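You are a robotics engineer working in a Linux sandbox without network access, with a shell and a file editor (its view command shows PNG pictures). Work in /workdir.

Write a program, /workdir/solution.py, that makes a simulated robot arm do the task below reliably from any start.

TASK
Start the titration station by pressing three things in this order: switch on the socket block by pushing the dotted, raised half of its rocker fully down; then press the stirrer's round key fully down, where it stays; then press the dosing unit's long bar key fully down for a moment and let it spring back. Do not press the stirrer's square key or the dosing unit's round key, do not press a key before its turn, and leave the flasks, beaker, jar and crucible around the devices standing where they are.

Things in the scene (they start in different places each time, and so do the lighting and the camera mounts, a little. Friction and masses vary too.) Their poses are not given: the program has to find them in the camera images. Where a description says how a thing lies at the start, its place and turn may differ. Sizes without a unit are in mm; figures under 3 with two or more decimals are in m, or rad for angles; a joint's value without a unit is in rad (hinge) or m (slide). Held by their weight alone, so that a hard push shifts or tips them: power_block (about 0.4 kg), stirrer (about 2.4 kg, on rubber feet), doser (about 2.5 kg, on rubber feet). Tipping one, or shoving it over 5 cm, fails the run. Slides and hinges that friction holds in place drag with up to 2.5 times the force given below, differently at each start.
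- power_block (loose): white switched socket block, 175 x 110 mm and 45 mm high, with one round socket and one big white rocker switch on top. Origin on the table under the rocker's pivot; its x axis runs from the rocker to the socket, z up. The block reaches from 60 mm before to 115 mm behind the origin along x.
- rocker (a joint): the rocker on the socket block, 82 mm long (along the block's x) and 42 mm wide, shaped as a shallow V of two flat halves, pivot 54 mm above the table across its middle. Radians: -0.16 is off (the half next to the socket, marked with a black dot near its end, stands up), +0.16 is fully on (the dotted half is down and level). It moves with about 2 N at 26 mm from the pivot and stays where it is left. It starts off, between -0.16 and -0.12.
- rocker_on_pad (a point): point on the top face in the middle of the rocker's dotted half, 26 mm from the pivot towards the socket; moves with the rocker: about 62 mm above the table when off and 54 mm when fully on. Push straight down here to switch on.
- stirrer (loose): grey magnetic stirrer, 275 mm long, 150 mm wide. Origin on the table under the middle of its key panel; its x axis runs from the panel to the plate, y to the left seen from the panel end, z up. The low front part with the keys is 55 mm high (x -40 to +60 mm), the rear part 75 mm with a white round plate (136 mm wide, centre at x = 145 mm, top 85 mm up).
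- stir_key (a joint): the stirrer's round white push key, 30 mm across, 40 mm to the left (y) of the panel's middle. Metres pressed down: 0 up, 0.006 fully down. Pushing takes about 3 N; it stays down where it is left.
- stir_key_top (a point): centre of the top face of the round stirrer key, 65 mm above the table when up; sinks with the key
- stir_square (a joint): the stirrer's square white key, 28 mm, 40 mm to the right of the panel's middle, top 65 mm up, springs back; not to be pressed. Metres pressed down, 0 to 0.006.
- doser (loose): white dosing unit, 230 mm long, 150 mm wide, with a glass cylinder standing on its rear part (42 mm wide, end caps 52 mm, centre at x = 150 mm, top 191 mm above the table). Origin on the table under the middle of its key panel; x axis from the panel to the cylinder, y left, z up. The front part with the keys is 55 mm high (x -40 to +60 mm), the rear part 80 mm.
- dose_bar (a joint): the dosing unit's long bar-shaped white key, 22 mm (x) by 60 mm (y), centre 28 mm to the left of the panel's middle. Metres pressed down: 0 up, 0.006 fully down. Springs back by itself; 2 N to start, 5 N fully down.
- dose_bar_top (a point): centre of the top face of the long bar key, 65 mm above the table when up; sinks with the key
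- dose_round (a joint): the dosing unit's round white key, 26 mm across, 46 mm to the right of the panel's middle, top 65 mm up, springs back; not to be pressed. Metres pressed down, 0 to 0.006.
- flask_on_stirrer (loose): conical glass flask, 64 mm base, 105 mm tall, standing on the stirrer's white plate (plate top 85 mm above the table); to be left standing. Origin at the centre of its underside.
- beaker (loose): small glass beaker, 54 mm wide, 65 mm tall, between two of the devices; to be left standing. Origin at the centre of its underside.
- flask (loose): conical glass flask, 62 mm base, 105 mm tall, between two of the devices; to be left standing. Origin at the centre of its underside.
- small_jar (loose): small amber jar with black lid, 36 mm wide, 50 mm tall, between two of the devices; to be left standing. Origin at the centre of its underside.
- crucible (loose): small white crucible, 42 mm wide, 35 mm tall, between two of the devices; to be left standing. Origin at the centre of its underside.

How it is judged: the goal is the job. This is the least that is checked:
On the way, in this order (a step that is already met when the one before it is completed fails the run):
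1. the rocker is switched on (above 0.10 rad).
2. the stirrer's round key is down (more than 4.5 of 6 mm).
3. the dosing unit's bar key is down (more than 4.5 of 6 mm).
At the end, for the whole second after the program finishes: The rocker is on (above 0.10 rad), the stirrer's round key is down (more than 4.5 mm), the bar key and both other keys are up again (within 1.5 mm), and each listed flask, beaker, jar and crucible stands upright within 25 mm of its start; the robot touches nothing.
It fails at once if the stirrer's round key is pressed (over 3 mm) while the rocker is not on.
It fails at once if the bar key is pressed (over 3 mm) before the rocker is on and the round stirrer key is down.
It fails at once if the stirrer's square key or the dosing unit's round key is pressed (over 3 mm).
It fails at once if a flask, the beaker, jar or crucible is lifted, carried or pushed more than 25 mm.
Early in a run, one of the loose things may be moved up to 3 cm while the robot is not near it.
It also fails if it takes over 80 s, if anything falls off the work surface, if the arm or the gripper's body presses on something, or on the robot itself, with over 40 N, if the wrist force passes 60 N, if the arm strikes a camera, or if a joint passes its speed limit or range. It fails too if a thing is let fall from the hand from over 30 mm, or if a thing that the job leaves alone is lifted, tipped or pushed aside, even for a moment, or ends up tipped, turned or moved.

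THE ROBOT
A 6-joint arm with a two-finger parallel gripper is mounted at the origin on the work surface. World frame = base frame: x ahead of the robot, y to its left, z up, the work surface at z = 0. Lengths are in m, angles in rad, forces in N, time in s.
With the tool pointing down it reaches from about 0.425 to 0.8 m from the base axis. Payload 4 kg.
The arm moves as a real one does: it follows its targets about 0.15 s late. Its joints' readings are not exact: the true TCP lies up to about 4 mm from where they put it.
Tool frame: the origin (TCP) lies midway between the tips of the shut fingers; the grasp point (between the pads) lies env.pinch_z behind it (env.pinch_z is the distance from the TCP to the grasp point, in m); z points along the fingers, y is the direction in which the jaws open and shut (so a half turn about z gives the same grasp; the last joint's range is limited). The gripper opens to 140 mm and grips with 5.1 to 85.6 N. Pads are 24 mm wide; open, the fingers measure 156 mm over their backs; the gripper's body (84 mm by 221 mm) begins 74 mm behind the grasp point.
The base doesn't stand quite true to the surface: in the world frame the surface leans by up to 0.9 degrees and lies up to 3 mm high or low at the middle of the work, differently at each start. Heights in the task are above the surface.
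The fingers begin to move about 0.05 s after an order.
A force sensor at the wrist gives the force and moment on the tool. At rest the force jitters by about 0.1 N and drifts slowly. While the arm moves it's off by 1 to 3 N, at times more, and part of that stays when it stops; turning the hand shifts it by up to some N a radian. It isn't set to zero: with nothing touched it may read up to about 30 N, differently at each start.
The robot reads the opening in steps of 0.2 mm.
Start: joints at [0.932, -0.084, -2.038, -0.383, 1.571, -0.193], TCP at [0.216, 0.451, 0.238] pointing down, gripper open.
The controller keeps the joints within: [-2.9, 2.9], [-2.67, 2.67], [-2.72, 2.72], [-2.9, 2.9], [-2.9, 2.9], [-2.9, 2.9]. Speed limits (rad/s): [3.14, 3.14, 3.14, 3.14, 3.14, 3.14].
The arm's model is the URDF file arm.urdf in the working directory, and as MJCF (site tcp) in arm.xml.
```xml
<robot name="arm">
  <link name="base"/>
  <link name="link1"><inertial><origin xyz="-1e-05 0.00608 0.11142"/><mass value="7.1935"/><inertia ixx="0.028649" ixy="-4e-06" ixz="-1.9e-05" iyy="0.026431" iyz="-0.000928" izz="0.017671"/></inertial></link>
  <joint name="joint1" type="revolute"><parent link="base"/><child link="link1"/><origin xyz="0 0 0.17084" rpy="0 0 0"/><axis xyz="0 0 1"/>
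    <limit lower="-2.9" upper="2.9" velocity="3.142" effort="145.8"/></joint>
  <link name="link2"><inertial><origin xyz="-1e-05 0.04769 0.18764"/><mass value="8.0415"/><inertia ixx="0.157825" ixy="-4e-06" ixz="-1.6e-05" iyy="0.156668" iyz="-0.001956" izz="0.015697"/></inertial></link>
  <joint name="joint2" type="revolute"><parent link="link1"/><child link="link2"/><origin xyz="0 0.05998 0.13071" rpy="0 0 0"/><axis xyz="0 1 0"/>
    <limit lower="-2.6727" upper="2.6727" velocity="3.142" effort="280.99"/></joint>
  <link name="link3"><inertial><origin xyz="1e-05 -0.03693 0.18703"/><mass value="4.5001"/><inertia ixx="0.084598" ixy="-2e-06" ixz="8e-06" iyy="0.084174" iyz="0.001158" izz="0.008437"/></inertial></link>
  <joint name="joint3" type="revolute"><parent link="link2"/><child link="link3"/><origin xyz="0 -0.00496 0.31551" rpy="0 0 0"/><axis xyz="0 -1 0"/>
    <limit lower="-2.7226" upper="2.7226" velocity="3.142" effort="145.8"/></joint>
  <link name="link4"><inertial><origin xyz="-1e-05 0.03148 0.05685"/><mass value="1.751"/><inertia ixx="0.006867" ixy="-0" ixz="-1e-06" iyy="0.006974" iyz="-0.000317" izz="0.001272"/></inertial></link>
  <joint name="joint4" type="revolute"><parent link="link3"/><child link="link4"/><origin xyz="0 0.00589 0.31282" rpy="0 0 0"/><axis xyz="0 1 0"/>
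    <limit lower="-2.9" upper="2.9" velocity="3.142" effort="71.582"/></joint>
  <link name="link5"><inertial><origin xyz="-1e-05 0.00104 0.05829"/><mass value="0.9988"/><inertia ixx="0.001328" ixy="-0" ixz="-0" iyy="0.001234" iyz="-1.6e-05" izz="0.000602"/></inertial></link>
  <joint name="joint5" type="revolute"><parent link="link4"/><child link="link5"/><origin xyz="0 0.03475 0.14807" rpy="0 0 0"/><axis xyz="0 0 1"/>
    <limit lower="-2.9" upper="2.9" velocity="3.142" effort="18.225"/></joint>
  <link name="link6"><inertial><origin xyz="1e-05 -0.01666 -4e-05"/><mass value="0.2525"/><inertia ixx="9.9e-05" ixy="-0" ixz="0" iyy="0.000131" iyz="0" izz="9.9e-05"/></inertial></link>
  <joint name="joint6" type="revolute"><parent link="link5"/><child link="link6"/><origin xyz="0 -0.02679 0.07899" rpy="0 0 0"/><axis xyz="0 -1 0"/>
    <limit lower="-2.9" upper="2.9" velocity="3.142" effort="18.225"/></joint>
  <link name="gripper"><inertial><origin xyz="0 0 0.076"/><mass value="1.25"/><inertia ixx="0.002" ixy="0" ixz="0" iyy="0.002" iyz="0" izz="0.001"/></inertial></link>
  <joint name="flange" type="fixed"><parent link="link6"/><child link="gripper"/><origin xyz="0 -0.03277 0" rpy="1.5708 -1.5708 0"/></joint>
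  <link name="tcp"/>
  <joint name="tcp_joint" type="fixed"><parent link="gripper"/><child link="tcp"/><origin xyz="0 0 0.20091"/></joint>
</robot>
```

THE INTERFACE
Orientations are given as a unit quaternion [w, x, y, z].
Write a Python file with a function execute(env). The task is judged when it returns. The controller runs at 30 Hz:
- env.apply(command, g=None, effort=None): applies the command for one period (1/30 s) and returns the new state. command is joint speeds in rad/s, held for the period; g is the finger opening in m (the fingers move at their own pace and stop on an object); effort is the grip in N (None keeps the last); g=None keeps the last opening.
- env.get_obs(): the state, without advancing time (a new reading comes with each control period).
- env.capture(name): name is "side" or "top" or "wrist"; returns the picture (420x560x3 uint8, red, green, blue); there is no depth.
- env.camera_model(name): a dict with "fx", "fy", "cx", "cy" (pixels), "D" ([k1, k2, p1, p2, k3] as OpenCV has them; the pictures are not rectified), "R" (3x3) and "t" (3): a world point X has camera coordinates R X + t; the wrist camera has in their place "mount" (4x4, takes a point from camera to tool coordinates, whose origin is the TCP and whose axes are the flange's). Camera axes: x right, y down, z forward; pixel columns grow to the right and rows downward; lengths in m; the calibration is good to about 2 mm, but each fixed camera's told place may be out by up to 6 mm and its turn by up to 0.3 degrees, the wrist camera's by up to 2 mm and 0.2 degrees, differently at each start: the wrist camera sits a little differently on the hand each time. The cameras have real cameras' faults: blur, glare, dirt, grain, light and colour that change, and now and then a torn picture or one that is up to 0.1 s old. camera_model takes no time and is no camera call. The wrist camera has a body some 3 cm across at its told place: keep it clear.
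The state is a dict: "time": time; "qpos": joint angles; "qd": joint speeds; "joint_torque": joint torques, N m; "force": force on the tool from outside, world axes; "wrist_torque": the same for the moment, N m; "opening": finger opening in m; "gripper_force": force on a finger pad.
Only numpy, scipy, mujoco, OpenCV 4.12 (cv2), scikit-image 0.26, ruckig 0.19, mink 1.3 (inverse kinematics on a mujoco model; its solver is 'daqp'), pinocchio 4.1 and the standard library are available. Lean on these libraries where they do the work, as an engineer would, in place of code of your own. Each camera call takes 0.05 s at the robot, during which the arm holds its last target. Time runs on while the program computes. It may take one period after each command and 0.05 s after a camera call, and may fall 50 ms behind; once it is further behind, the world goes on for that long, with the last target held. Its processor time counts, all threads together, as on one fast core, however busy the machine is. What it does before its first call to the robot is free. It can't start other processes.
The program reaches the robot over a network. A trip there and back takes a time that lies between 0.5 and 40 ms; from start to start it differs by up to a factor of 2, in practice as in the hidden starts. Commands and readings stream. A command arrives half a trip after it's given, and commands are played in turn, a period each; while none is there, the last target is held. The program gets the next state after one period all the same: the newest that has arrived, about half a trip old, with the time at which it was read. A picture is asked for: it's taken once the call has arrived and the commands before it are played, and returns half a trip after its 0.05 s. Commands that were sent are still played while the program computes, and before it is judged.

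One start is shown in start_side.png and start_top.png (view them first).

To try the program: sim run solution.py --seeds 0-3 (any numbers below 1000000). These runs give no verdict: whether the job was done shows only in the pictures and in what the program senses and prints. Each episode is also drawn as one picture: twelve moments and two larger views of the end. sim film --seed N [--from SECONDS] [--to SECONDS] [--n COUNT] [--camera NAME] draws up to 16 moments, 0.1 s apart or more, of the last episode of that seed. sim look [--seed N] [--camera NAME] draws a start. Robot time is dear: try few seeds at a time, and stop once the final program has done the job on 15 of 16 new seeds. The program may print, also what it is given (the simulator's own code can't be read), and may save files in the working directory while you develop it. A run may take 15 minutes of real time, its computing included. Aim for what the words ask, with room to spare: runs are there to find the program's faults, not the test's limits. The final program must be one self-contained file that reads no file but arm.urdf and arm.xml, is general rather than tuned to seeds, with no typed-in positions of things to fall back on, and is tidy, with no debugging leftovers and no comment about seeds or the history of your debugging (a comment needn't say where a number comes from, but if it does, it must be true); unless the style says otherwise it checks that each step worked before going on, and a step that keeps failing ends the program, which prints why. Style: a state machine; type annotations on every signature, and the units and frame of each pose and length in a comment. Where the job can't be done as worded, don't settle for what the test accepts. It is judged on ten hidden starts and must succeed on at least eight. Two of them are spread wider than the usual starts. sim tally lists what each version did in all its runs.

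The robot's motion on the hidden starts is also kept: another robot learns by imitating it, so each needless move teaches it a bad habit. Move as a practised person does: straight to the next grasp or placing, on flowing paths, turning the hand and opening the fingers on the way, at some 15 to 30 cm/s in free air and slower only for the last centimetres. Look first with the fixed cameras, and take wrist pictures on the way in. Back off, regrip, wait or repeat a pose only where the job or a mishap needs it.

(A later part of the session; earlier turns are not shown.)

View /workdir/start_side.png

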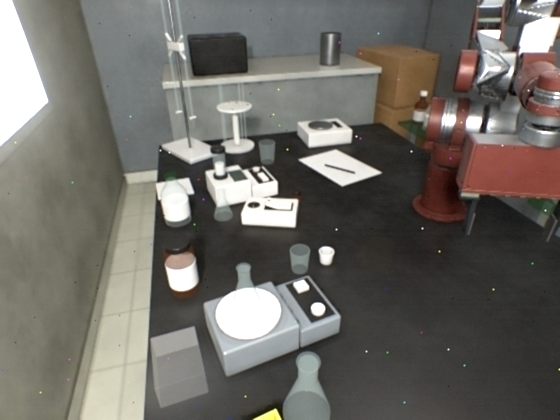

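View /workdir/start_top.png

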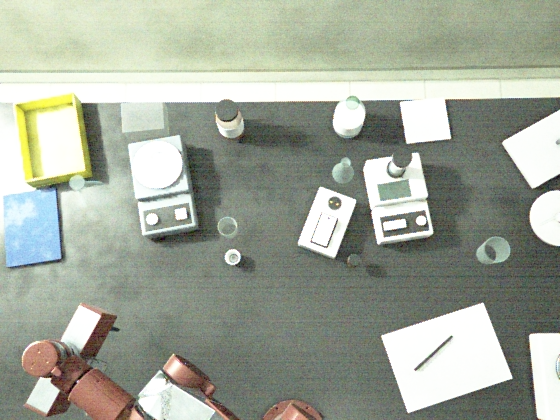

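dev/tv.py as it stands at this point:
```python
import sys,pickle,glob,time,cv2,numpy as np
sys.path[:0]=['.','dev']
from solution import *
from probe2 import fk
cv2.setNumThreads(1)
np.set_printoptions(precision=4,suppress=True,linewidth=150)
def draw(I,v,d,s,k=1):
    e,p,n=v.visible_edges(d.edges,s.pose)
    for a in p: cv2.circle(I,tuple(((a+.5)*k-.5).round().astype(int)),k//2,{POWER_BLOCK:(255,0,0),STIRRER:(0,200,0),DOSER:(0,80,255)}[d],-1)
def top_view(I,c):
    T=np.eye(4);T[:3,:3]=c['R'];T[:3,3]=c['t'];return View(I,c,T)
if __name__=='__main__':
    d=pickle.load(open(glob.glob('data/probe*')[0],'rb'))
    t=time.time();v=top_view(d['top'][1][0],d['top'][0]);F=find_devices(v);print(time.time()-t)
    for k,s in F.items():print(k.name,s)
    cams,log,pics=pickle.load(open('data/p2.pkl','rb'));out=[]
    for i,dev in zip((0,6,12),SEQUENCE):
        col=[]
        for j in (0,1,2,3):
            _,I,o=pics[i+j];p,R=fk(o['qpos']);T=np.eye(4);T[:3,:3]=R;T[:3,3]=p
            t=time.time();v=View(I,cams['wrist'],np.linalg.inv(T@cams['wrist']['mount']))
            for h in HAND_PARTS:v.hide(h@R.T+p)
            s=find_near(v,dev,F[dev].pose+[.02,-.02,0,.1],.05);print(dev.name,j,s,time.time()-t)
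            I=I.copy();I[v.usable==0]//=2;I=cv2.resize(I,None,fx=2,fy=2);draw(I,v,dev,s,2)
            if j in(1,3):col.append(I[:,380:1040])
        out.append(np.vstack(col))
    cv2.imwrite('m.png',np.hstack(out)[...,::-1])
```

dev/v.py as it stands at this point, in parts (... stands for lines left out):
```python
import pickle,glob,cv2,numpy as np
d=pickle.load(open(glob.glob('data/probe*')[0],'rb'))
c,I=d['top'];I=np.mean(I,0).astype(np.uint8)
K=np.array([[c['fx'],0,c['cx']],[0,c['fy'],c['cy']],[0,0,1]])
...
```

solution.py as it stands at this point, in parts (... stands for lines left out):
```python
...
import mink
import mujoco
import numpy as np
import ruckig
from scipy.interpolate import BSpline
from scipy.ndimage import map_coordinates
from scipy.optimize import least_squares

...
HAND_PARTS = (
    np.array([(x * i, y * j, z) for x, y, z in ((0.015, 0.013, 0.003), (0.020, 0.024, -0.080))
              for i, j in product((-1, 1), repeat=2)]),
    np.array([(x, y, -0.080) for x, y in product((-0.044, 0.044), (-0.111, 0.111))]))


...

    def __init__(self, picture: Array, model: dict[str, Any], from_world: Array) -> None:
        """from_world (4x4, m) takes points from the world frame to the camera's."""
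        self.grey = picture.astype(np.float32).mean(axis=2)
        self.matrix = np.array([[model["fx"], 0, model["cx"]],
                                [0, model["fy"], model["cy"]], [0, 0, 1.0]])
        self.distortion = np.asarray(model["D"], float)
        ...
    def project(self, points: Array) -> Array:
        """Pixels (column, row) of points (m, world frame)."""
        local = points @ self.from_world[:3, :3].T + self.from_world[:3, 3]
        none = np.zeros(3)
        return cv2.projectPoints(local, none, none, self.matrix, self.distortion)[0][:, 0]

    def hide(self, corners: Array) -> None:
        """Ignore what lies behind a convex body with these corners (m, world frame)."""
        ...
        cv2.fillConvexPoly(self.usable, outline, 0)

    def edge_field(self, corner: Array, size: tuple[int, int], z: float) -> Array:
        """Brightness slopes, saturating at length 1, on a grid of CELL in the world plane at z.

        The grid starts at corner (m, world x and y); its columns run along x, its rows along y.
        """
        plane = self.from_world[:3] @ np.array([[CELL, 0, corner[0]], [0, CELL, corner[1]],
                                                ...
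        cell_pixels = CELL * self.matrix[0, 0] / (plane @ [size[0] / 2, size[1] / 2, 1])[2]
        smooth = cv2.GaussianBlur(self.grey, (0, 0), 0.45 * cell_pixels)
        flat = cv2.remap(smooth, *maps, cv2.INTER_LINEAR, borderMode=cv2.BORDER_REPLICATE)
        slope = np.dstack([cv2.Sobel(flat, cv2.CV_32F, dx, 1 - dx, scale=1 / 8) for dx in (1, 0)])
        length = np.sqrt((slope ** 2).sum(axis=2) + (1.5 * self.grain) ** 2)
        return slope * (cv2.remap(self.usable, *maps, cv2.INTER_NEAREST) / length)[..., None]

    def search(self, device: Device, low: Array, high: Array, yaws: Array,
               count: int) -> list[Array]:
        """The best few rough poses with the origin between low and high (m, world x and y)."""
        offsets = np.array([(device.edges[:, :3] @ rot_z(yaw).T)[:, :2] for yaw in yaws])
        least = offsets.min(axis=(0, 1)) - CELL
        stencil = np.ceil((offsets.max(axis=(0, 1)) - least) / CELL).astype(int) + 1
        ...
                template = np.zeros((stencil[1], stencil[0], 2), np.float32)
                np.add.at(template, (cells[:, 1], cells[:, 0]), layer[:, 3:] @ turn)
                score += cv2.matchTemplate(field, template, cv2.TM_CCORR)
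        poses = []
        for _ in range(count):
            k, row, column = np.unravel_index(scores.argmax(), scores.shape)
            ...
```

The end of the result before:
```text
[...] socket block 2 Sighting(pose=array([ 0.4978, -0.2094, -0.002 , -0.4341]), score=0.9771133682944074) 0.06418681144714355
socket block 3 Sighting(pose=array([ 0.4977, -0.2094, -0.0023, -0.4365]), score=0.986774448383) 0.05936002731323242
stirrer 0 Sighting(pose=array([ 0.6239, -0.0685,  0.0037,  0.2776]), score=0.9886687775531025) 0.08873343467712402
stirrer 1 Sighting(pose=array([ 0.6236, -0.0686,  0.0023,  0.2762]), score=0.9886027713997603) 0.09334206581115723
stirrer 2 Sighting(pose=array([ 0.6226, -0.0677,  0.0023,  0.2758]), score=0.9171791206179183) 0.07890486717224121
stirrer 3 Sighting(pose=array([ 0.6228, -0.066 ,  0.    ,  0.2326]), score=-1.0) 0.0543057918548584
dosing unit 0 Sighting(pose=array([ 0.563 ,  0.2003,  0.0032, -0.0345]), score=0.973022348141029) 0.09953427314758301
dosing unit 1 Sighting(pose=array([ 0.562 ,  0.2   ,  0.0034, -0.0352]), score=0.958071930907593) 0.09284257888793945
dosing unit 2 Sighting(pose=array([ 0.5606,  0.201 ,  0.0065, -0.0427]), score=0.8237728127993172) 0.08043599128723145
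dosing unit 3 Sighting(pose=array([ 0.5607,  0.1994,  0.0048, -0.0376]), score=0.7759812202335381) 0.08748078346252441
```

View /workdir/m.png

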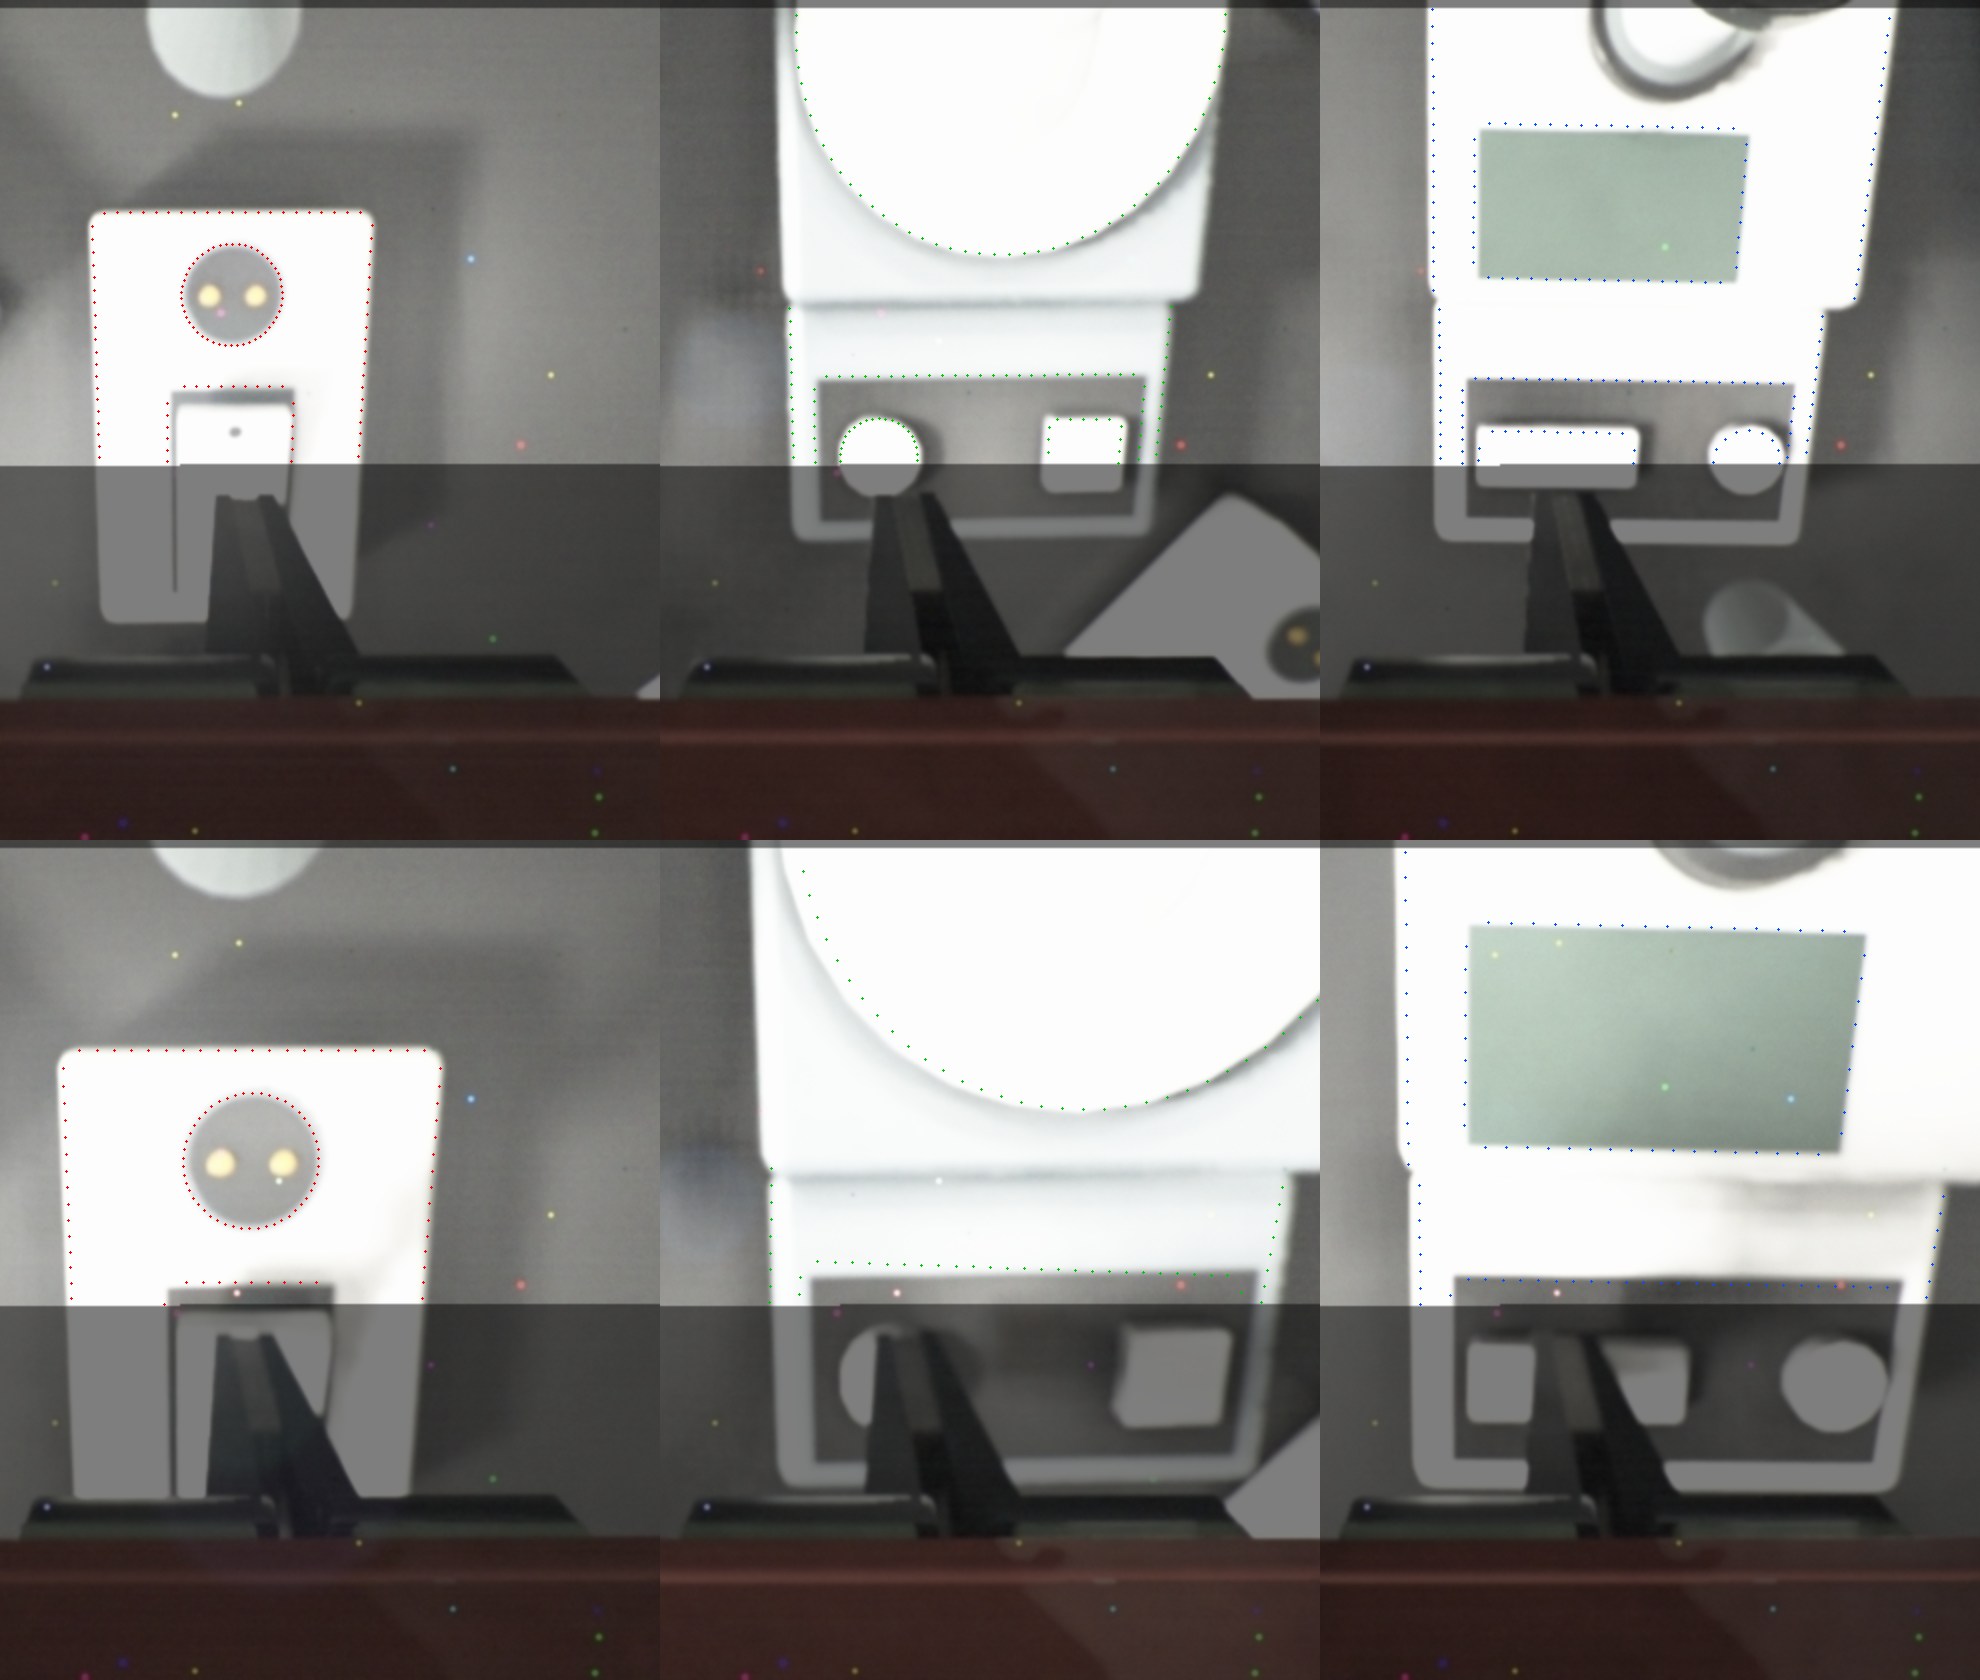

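```bash
cd /workdir; python - <<'E'
s=open('solution.py').read()
s=s.replace("product((-0.044, 0.044), (-0.111, 0.111))","product((-0.018, 0.018), (-0.111, 0.111))")
s=s.replace("import ruckig\n","import ruckig\nfrom scipy import fft\n")
s=s.replace('''        none = np.zeros(3)
        return cv2.projectPoints(local, none, none, self.matrix, self.distortion)[0][:, 0]
''','''        x, y = local[:, 0] / local[:, 2], local[:, 1] / local[:, 2]
        k1, k2, p1, p2, k3 = self.distortion
        r2 = x * x + y * y
        gain = 1 + r2 * (k1 + r2 * (k2 + r2 * k3)) + 2 * (p1 * y + p2 * x)
        bent = np.column_stack([x * gain + p2 * r2, y * gain + p1 * r2])
        return bent * self.matrix.diagonal()[:2] + self.matrix[:2, 2]
''')
s=s.replace('''        self.grey = picture.astype(np.float32).mean(axis=2)
''','''        self.grey = cv2.cvtColor(picture.astype(np.float32), cv2.COLOR_RGB2GRAY)
''')
a=s.index('        slope = np.dstack');b=s.index('    def search')
s=s[:a]+'''        gx, gy = (cv2.Sobel(flat, cv2.CV_32F, dx, 1 - dx, scale=1 / 8) for dx in (1, 0))
        length = np.sqrt(gx * gx + gy * gy + (1.5 * self.grain) ** 2)
        return (gx + 1j * gy) * (cv2.remap(self.usable, *maps, cv2.INTER_NEAREST) / length)

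'''+s[b:]
s=s.replace('''"""Brightness slopes, saturating at length 1, on a grid of CELL in the world plane at z.
''','''"""Brightness slopes x + iy, saturating at length 1, on a grid in the world plane at z.
''').replace("The grid starts at corner (m, world x and y); its columns run along x, its rows along y.","The grid starts at corner (m, world x and y); columns step by CELL in x, rows in y.")
a=s.index('        offsets = np.array([(device');b=s.index('        poses = []')
s=s[:a]+'''        turns = np.exp(1j * yaws)[:, None]
        offsets = turns * (device.edges[:, :2] @ [1, 1j])
        least = np.array([offsets.real.min(), offsets.imag.min()])
        stencil = np.ceil([np.ptp(offsets.real) / CELL, np.ptp(offsets.imag) / CELL]).astype(int) + 1
        places = np.ceil((high - low) / CELL).astype(int) + 1
        size = tuple(fft.next_fast_len(int(n)) for n in places + stencil)
        spectrum = 0
        for layer in device.layers:
            field = self.edge_field(low + least, size, float(layer[:, 2].mean()))
            cells = np.round((turns * (layer[:, :2] @ [1, 1j]) - least @ [1, 1j]) / CELL)
            templates = np.zeros((len(yaws), stencil[1], stencil[0]), np.complex64)
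            np.add.at(templates, (np.arange(len(yaws))[:, None], cells.imag.astype(int),
                                  cells.real.astype(int)), turns * (layer[:, 3:5] @ [1, 1j]))
            spectrum = spectrum + fft.fft2(field) * fft.fft2(templates, s=field.shape).conj()
        scores = fft.ifft2(spectrum, overwrite_x=True).real[:, :places[1], :places[0]].copy()
'''+s[b:]
open('solution.py','w').write(s)
E
OMP_NUM_THREADS=1 python dev/tv.py
cat > dev/ts.py <<'E'
from tv import *
d=pickle.load(open(glob.glob('data/probe*')[0],'rb'));out=[]
for i in range(80):
    I=cv2.imread(f'data/look/top_{i}.png')[...,::-1].copy();v=top_view(I,d['top'][0]);F=find_devices(v)
    print(i,*[f'{s.score:.2f} ({s.pose[0]:.2f} {s.pose[1]:.2f} {np.degrees(s.pose[3]):.0f})' for s in F.values()],sep='\t')
    for k,s in F.items():draw(I,v,k,s)
    cv2.putText(I,str(i),(70,110),0,.7,(255,0,255),2)
    out.append(I[85:315,60:510])
for k in range(2): cv2.imwrite(f'm{k}.png',np.vstack([np.hstack(out[i:i+4]) for i in range(k*40,k*40+40,4)])[...,::-1])
E
OMP_NUM_THREADS=1 python dev/ts.py
```

View /workdir/m0.png

View /workdir/m1.png

```text
1.2175843715667725
socket block Sighting(pose=array([ 0.5028, -0.2047,  0.0015, -0.4403]), score=0.9399145501646726)
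stirrer Sighting(pose=array([ 0.6288, -0.064 , -0.    ,  0.2721]), score=0.99443868283036)
dosing unit Sighting(pose=array([ 0.5685,  0.2049, -0.    , -0.038 ]), score=0.9929846638463097)
socket block 0 Sighting(pose=array([ 0.4986, -0.2092,  0.0008, -0.4355]), score=0.9361232036431361) 0.05357837677001953
socket block 1 Sighting(pose=array([ 0.4982, -0.209 , -0.0014, -0.4375]), score=0.9295143617582995) 0.050359249114990234
socket block 2 Sighting(pose=array([ 0.498 , -0.209 , -0.0017, -0.4389]), score=0.9569714738422503) 0.05869412422180176
socket block 3 Sighting(pose=array([ 0.4979, -0.209 , -0.0018, -0.4396]), score=0.9611998279496038) 0.05444812774658203
stirrer 0 Sighting(pose=array([ 0.6239, -0.0686,  0.0033,  0.2778]), score=0.9882436027512351) 0.06519198417663574
stirrer 1 Sighting(pose=array([ 0.6235, -0.0686,  0.0026,  0.2766]), score=0.9888187039483908) 0.07509112358093262
stirrer 2 Sighting(pose=array([ 0.6237, -0.0685,  0.0037,  0.2786]), score=0.9866557219124424) 0.06134915351867676
stirrer 3 Sighting(pose=array([ 0.6229, -0.0703,  0.0033,  0.2991]), score=0.8028668868333909) 0.05346202850341797
dosing unit 0 Sighting(pose=array([ 0.5631,  0.2002,  0.0032, -0.0337]), score=0.9748108473617223) 0.056411027908325195
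dosing unit 1 Sighting(pose=array([ 0.5625,  0.1998,  0.003 , -0.0316]), score=0.9553080686743927) 0.04321575164794922
dosing unit 2 Sighting(pose=array([ 0.5621,  0.1997,  0.0037, -0.0342]), score=0.8888874018638243) 0.0569462776184082
dosing unit 3 Sighting(pose=array([ 0.561 ,  0.1997,  0.0049, -0.0363]), score=0.8883275924266553) 0.04288625717163086
0	0.94 (0.50 -0.20 -25)	0.99 (0.63 -0.06 16)	0.99 (0.57 0.20 -2)
1	0.99 (0.50 0.05 9)	0.99 (0.46 -0.25 -12)	0.99 (0.43 0.37 29)
2	0.97 (0.47 0.39 9)	0.98 (0.44 -0.10 -7)	0.99 (0.48 -0.29 -17)
3	0.99 (0.48 -0.03 -16)	0.99 (0.50 -0.33 -14)	0.99 (0.60 0.17 3)
4	0.95 (0.53 0.40 6)	0.99 (0.51 0.06 -26)	0.99 (0.47 -0.34 -16)
5	0.87 (0.58 -0.34 16)	0.98 (0.48 0.36 10)	0.99 (0.49 0.00 -13)
6	0.94 (0.46 -0.35 4)	0.97 (0.42 0.27 7)	0.99 (0.47 0.05 -1)
7	0.91 (0.47 -0.42 -11)	0.99 (0.55 -0.10 -8)	0.99 (0.60 0.33 -0)
8	0.99 (0.49 0.35 24)	0.99 (0.49 -0.36 -7)	0.99 (0.50 0.05 -17)
9	0.85 (0.54 -0.29 32)	0.90 (0.50 -0.06 6)	0.87 (0.58 0.27 -27)
10	0.95 (0.50 -0.25 -33)	0.99 (0.54 0.03 12)	0.99 (0.59 0.29 -3)
11	0.74 (0.60 0.34 -31)	0.90 (0.44 -0.25 -3)	0.98 (0.48 0.06 -19)
12	0.92 (0.52 -0.37 2)	0.99 (0.56 -0.01 7)	0.99 (0.50 0.32 22)
13	0.97 (0.51 -0.30 -5)	0.98 (0.55 -0.01 12)	0.98 (0.49 0.32 22)
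14	0.99 (0.51 0.04 25)	0.99 (0.51 -0.39 -20)	0.98 (0.49 0.36 13)
15	0.98 (0.60 0.33 -19)	0.99 (0.48 -0.38 11)	0.98 (0.58 0.06 5)
16	0.98 (0.45 -0.26 8)	0.98 (0.56 -0.06 -10)	0.98 (0.58 0.23 -23)
17	0.93 (0.66 0.24 -11)	0.99 (0.54 -0.44 -21)	0.99 (0.51 0.02 4)
18	0.90 (0.51 0.27 -31)	0.98 (0.44 -0.28 -8)	0.98 (0.64 0.04 -8)
19	0.99 (0.55 -0.00 -19)	0.99 (0.51 -0.33 -25)	0.99 (0.55 0.28 -30)
20	0.99 (0.53 0.29 20)	0.98 (0.55 -0.37 -23)	0.99 (0.48 -0.09 -28)
21	0.95 (0.61 -0.19 9)	0.99 (0.52 0.29 12)	0.99 (0.46 0.07 -10)
22	0.94 (0.58 -0.32 9)	0.99 (0.47 0.31 18)	0.99 (0.61 0.10 -6)
23	0.98 (0.52 0.27 -28)	0.99 (0.54 0.07 -22)	0.99 (0.57 -0.25 18)
24	1.00 (0.48 0.18 -4)	0.99 (0.64 0.03 -21)	0.99 (0.47 -0.25 -25)
25	0.96 (0.51 -0.41 -32)	0.98 (0.58 -0.04 -15)	0.96 (0.62 0.30 -11)
26	0.98 (0.68 0.01 9)	0.99 (0.54 -0.26 4)	0.99 (0.61 0.35 -16)
27	0.98 (0.56 0.37 12)	0.99 (0.52 -0.05 -36)	0.95 (0.50 -0.42 -10)
28	0.99 (0.49 -0.03 0)	0.99 (0.40 -0.30 23)	0.99 (0.55 0.29 -16)
29	0.99 (0.43 0.24 -39)	0.99 (0.50 -0.04 11)	0.99 (0.45 -0.34 -17)
30	0.93 (0.45 -0.40 15)	0.99 (0.59 0.30 -17)	0.99 (0.53 -0.05 -9)
31	0.88 (0.61 -0.23 26)	0.98 (0.43 0.05 23)	0.98 (0.52 0.31 31)
32	0.98 (0.59 0.28 -20)	0.99 (0.55 -0.24 -2)	0.99 (0.59 -0.04 -4)
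33	0.84 (0.51 -0.31 -2)	0.99 (0.61 -0.08 -30)	1.00 (0.50 0.21 -4)
34	0.97 (0.43 0.36 -4)	0.99 (0.54 -0.34 -19)	0.99 (0.60 -0.01 23)
35	0.93 (0.62 -0.33 35)	0.99 (0.52 0.22 4)	0.99 (0.44 -0.10 -15)
36	0.99 (0.60 -0.02 -7)	0.99 (0.47 0.30 29)	0.99 (0.55 -0.39 -4)
37	0.93 (0.42 0.26 26)	0.99 (0.61 -0.04 8)	0.99 (0.40 -0.29 -14)
38	0.99 (0.49 0.35 17)	0.99 (0.47 -0.42 -14)	0.99 (0.49 -0.08 -31)
39	0.99 (0.44 -0.08 5)	0.99 (0.46 0.22 -19)	0.99 (0.51 -0.26 8)
40	0.93 (0.56 -0.08 -48)	0.99 (0.55 0.30 -23)	0.98 (0.47 -0.41 -14)
41	0.93 (0.60 -0.22 35)	0.99 (0.56 0.35 -11)	1.00 (0.51 0.05 9)
42	0.99 (0.49 0.37 0)	0.99 (0.48 0.06 -6)	0.98 (0.56 -0.29 29)
43	0.99 (0.62 -0.06 -12)	0.99 (0.47 0.17 2)	0.99 (0.46 -0.35 7)
44	0.99 (0.42 0.10 53)	0.99 (0.56 0.28 -22)	0.99 (0.56 -0.26 -5)
45	0.94 (0.39 -0.22 25)	0.98 (0.56 0.02 -17)	0.97 (0.54 0.25 18)
46	0.99 (0.58 0.29 -7)	0.99 (0.58 0.07 14)	0.99 (0.57 -0.37 -24)
47	0.99 (0.47 -0.13 -13)	0.99 (0.55 -0.32 -3)	1.00 (0.55 0.20 19)
48	0.83 (0.62 0.19 -26)	0.99 (0.42 -0.37 -7)	1.00 (0.47 -0.05 6)
49	0.99 (0.46 0.07 -7)	0.99 (0.55 0.28 24)	0.98 (0.46 -0.31 13)
50	0.85 (0.58 -0.35 37)	0.99 (0.47 0.01 -8)	0.99 (0.49 0.32 -6)
51	0.96 (0.54 0.26 1)	0.99 (0.40 -0.32 -27)	0.99 (0.65 -0.01 -4)
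52	0.97 (0.53 -0.01 -19)	0.99 (0.48 -0.31 19)	0.99 (0.51 0.30 -15)
53	0.99 (0.44 0.32 16)	0.99 (0.60 -0.28 30)	1.00 (0.48 -0.00 -25)
54	0.94 (0.61 -0.11 -29)	0.99 (0.51 0.24 6)	0.95 (0.50 -0.37 -11)
55	0.98 (0.41 -0.30 6)	0.99 (0.50 0.37 2)	0.99 (0.62 0.09 -14)
56	0.86 (0.53 -0.29 16)	0.99 (0.57 -0.02 -1)	0.97 (0.58 0.26 11)
57	0.98 (0.49 0.39 -9)	0.99 (0.41 -0.39 1)	0.99 (0.55 0.01 8)
58	0.98 (0.47 0.42 3)	0.99 (0.66 0.04 -28)	0.98 (0.55 -0.30 12)
59	0.99 (0.50 0.05 -6)	0.99 (0.42 0.31 -1)	0.99 (0.51 -0.32 1)
60	0.99 (0.70 0.02 21)	0.99 (0.44 0.21 4)	0.99 (0.48 -0.26 -1)
61	0.91 (0.55 -0.31 17)	0.99 (0.55 0.28 -4)	0.99 (0.51 -0.04 -28)
62	0.94 (0.46 -0.33 -23)	0.99 (0.53 0.28 9)	0.99 (0.64 -0.03 2)
63	0.93 (0.61 -0.10 -29)	0.99 (0.53 0.34 -26)	0.99 (0.41 -0.30 -24)
64	0.91 (0.37 -0.24 -14)	0.99 (0.50 -0.08 -1)	0.98 (0.58 0.40 -18)
65	0.91 (0.39 -0.32 -41)	0.96 (0.42 0.31 3)	0.98 (0.49 -0.09 -1)
66	0.99 (0.52 -0.05 16)	0.99 (0.52 0.31 4)	0.99 (0.55 -0.40 -22)
67	0.99 (0.48 -0.08 -5)	0.99 (0.42 -0.38 3)	0.99 (0.40 0.23 -14)
68	0.99 (0.54 -0.09 -14)	0.99 (0.59 0.31 8)	0.99 (0.40 -0.39 11)
69	0.97 (0.54 0.38 7)	0.96 (0.52 0.03 12)	0.98 (0.43 -0.23 -9)
70	0.95 (0.62 -0.03 34)	0.99 (0.43 0.25 -6)	0.99 (0.46 -0.24 -19)
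71	0.98 (0.60 0.32 -11)	0.99 (0.42 -0.28 -3)	0.99 (0.61 -0.08 4)
72	0.99 (0.51 0.35 2)	0.99 (0.44 -0.06 -15)	0.99 (0.54 -0.39 -14)
73	0.85 (0.58 -0.37 36)	0.99 (0.49 0.27 -23)	0.99 (0.53 -0.05 -16)
74	0.98 (0.49 0.22 -17)	0.99 (0.56 -0.22 7)	0.99 (0.54 0.00 0)
75	0.94 (0.61 -0.31 26)	0.99 (0.48 -0.03 19)	0.99 (0.56 0.25 7)
76	0.92 (0.50 -0.28 8)	0.96 (0.54 0.27 28)	0.98 (0.49 0.04 15)
77	0.97 (0.55 0.20 -20)	0.99 (0.61 -0.02 -21)	0.99 (0.42 -0.23 -18)
78	0.85 (0.63 -0.01 35)	0.99 (0.51 -0.38 11)	0.99 (0.43 0.30 -6)
79	0.97 (0.51 0.04 -10)	0.99 (0.51 0.36 1)	0.97 (0.53 -0.35 1)
```

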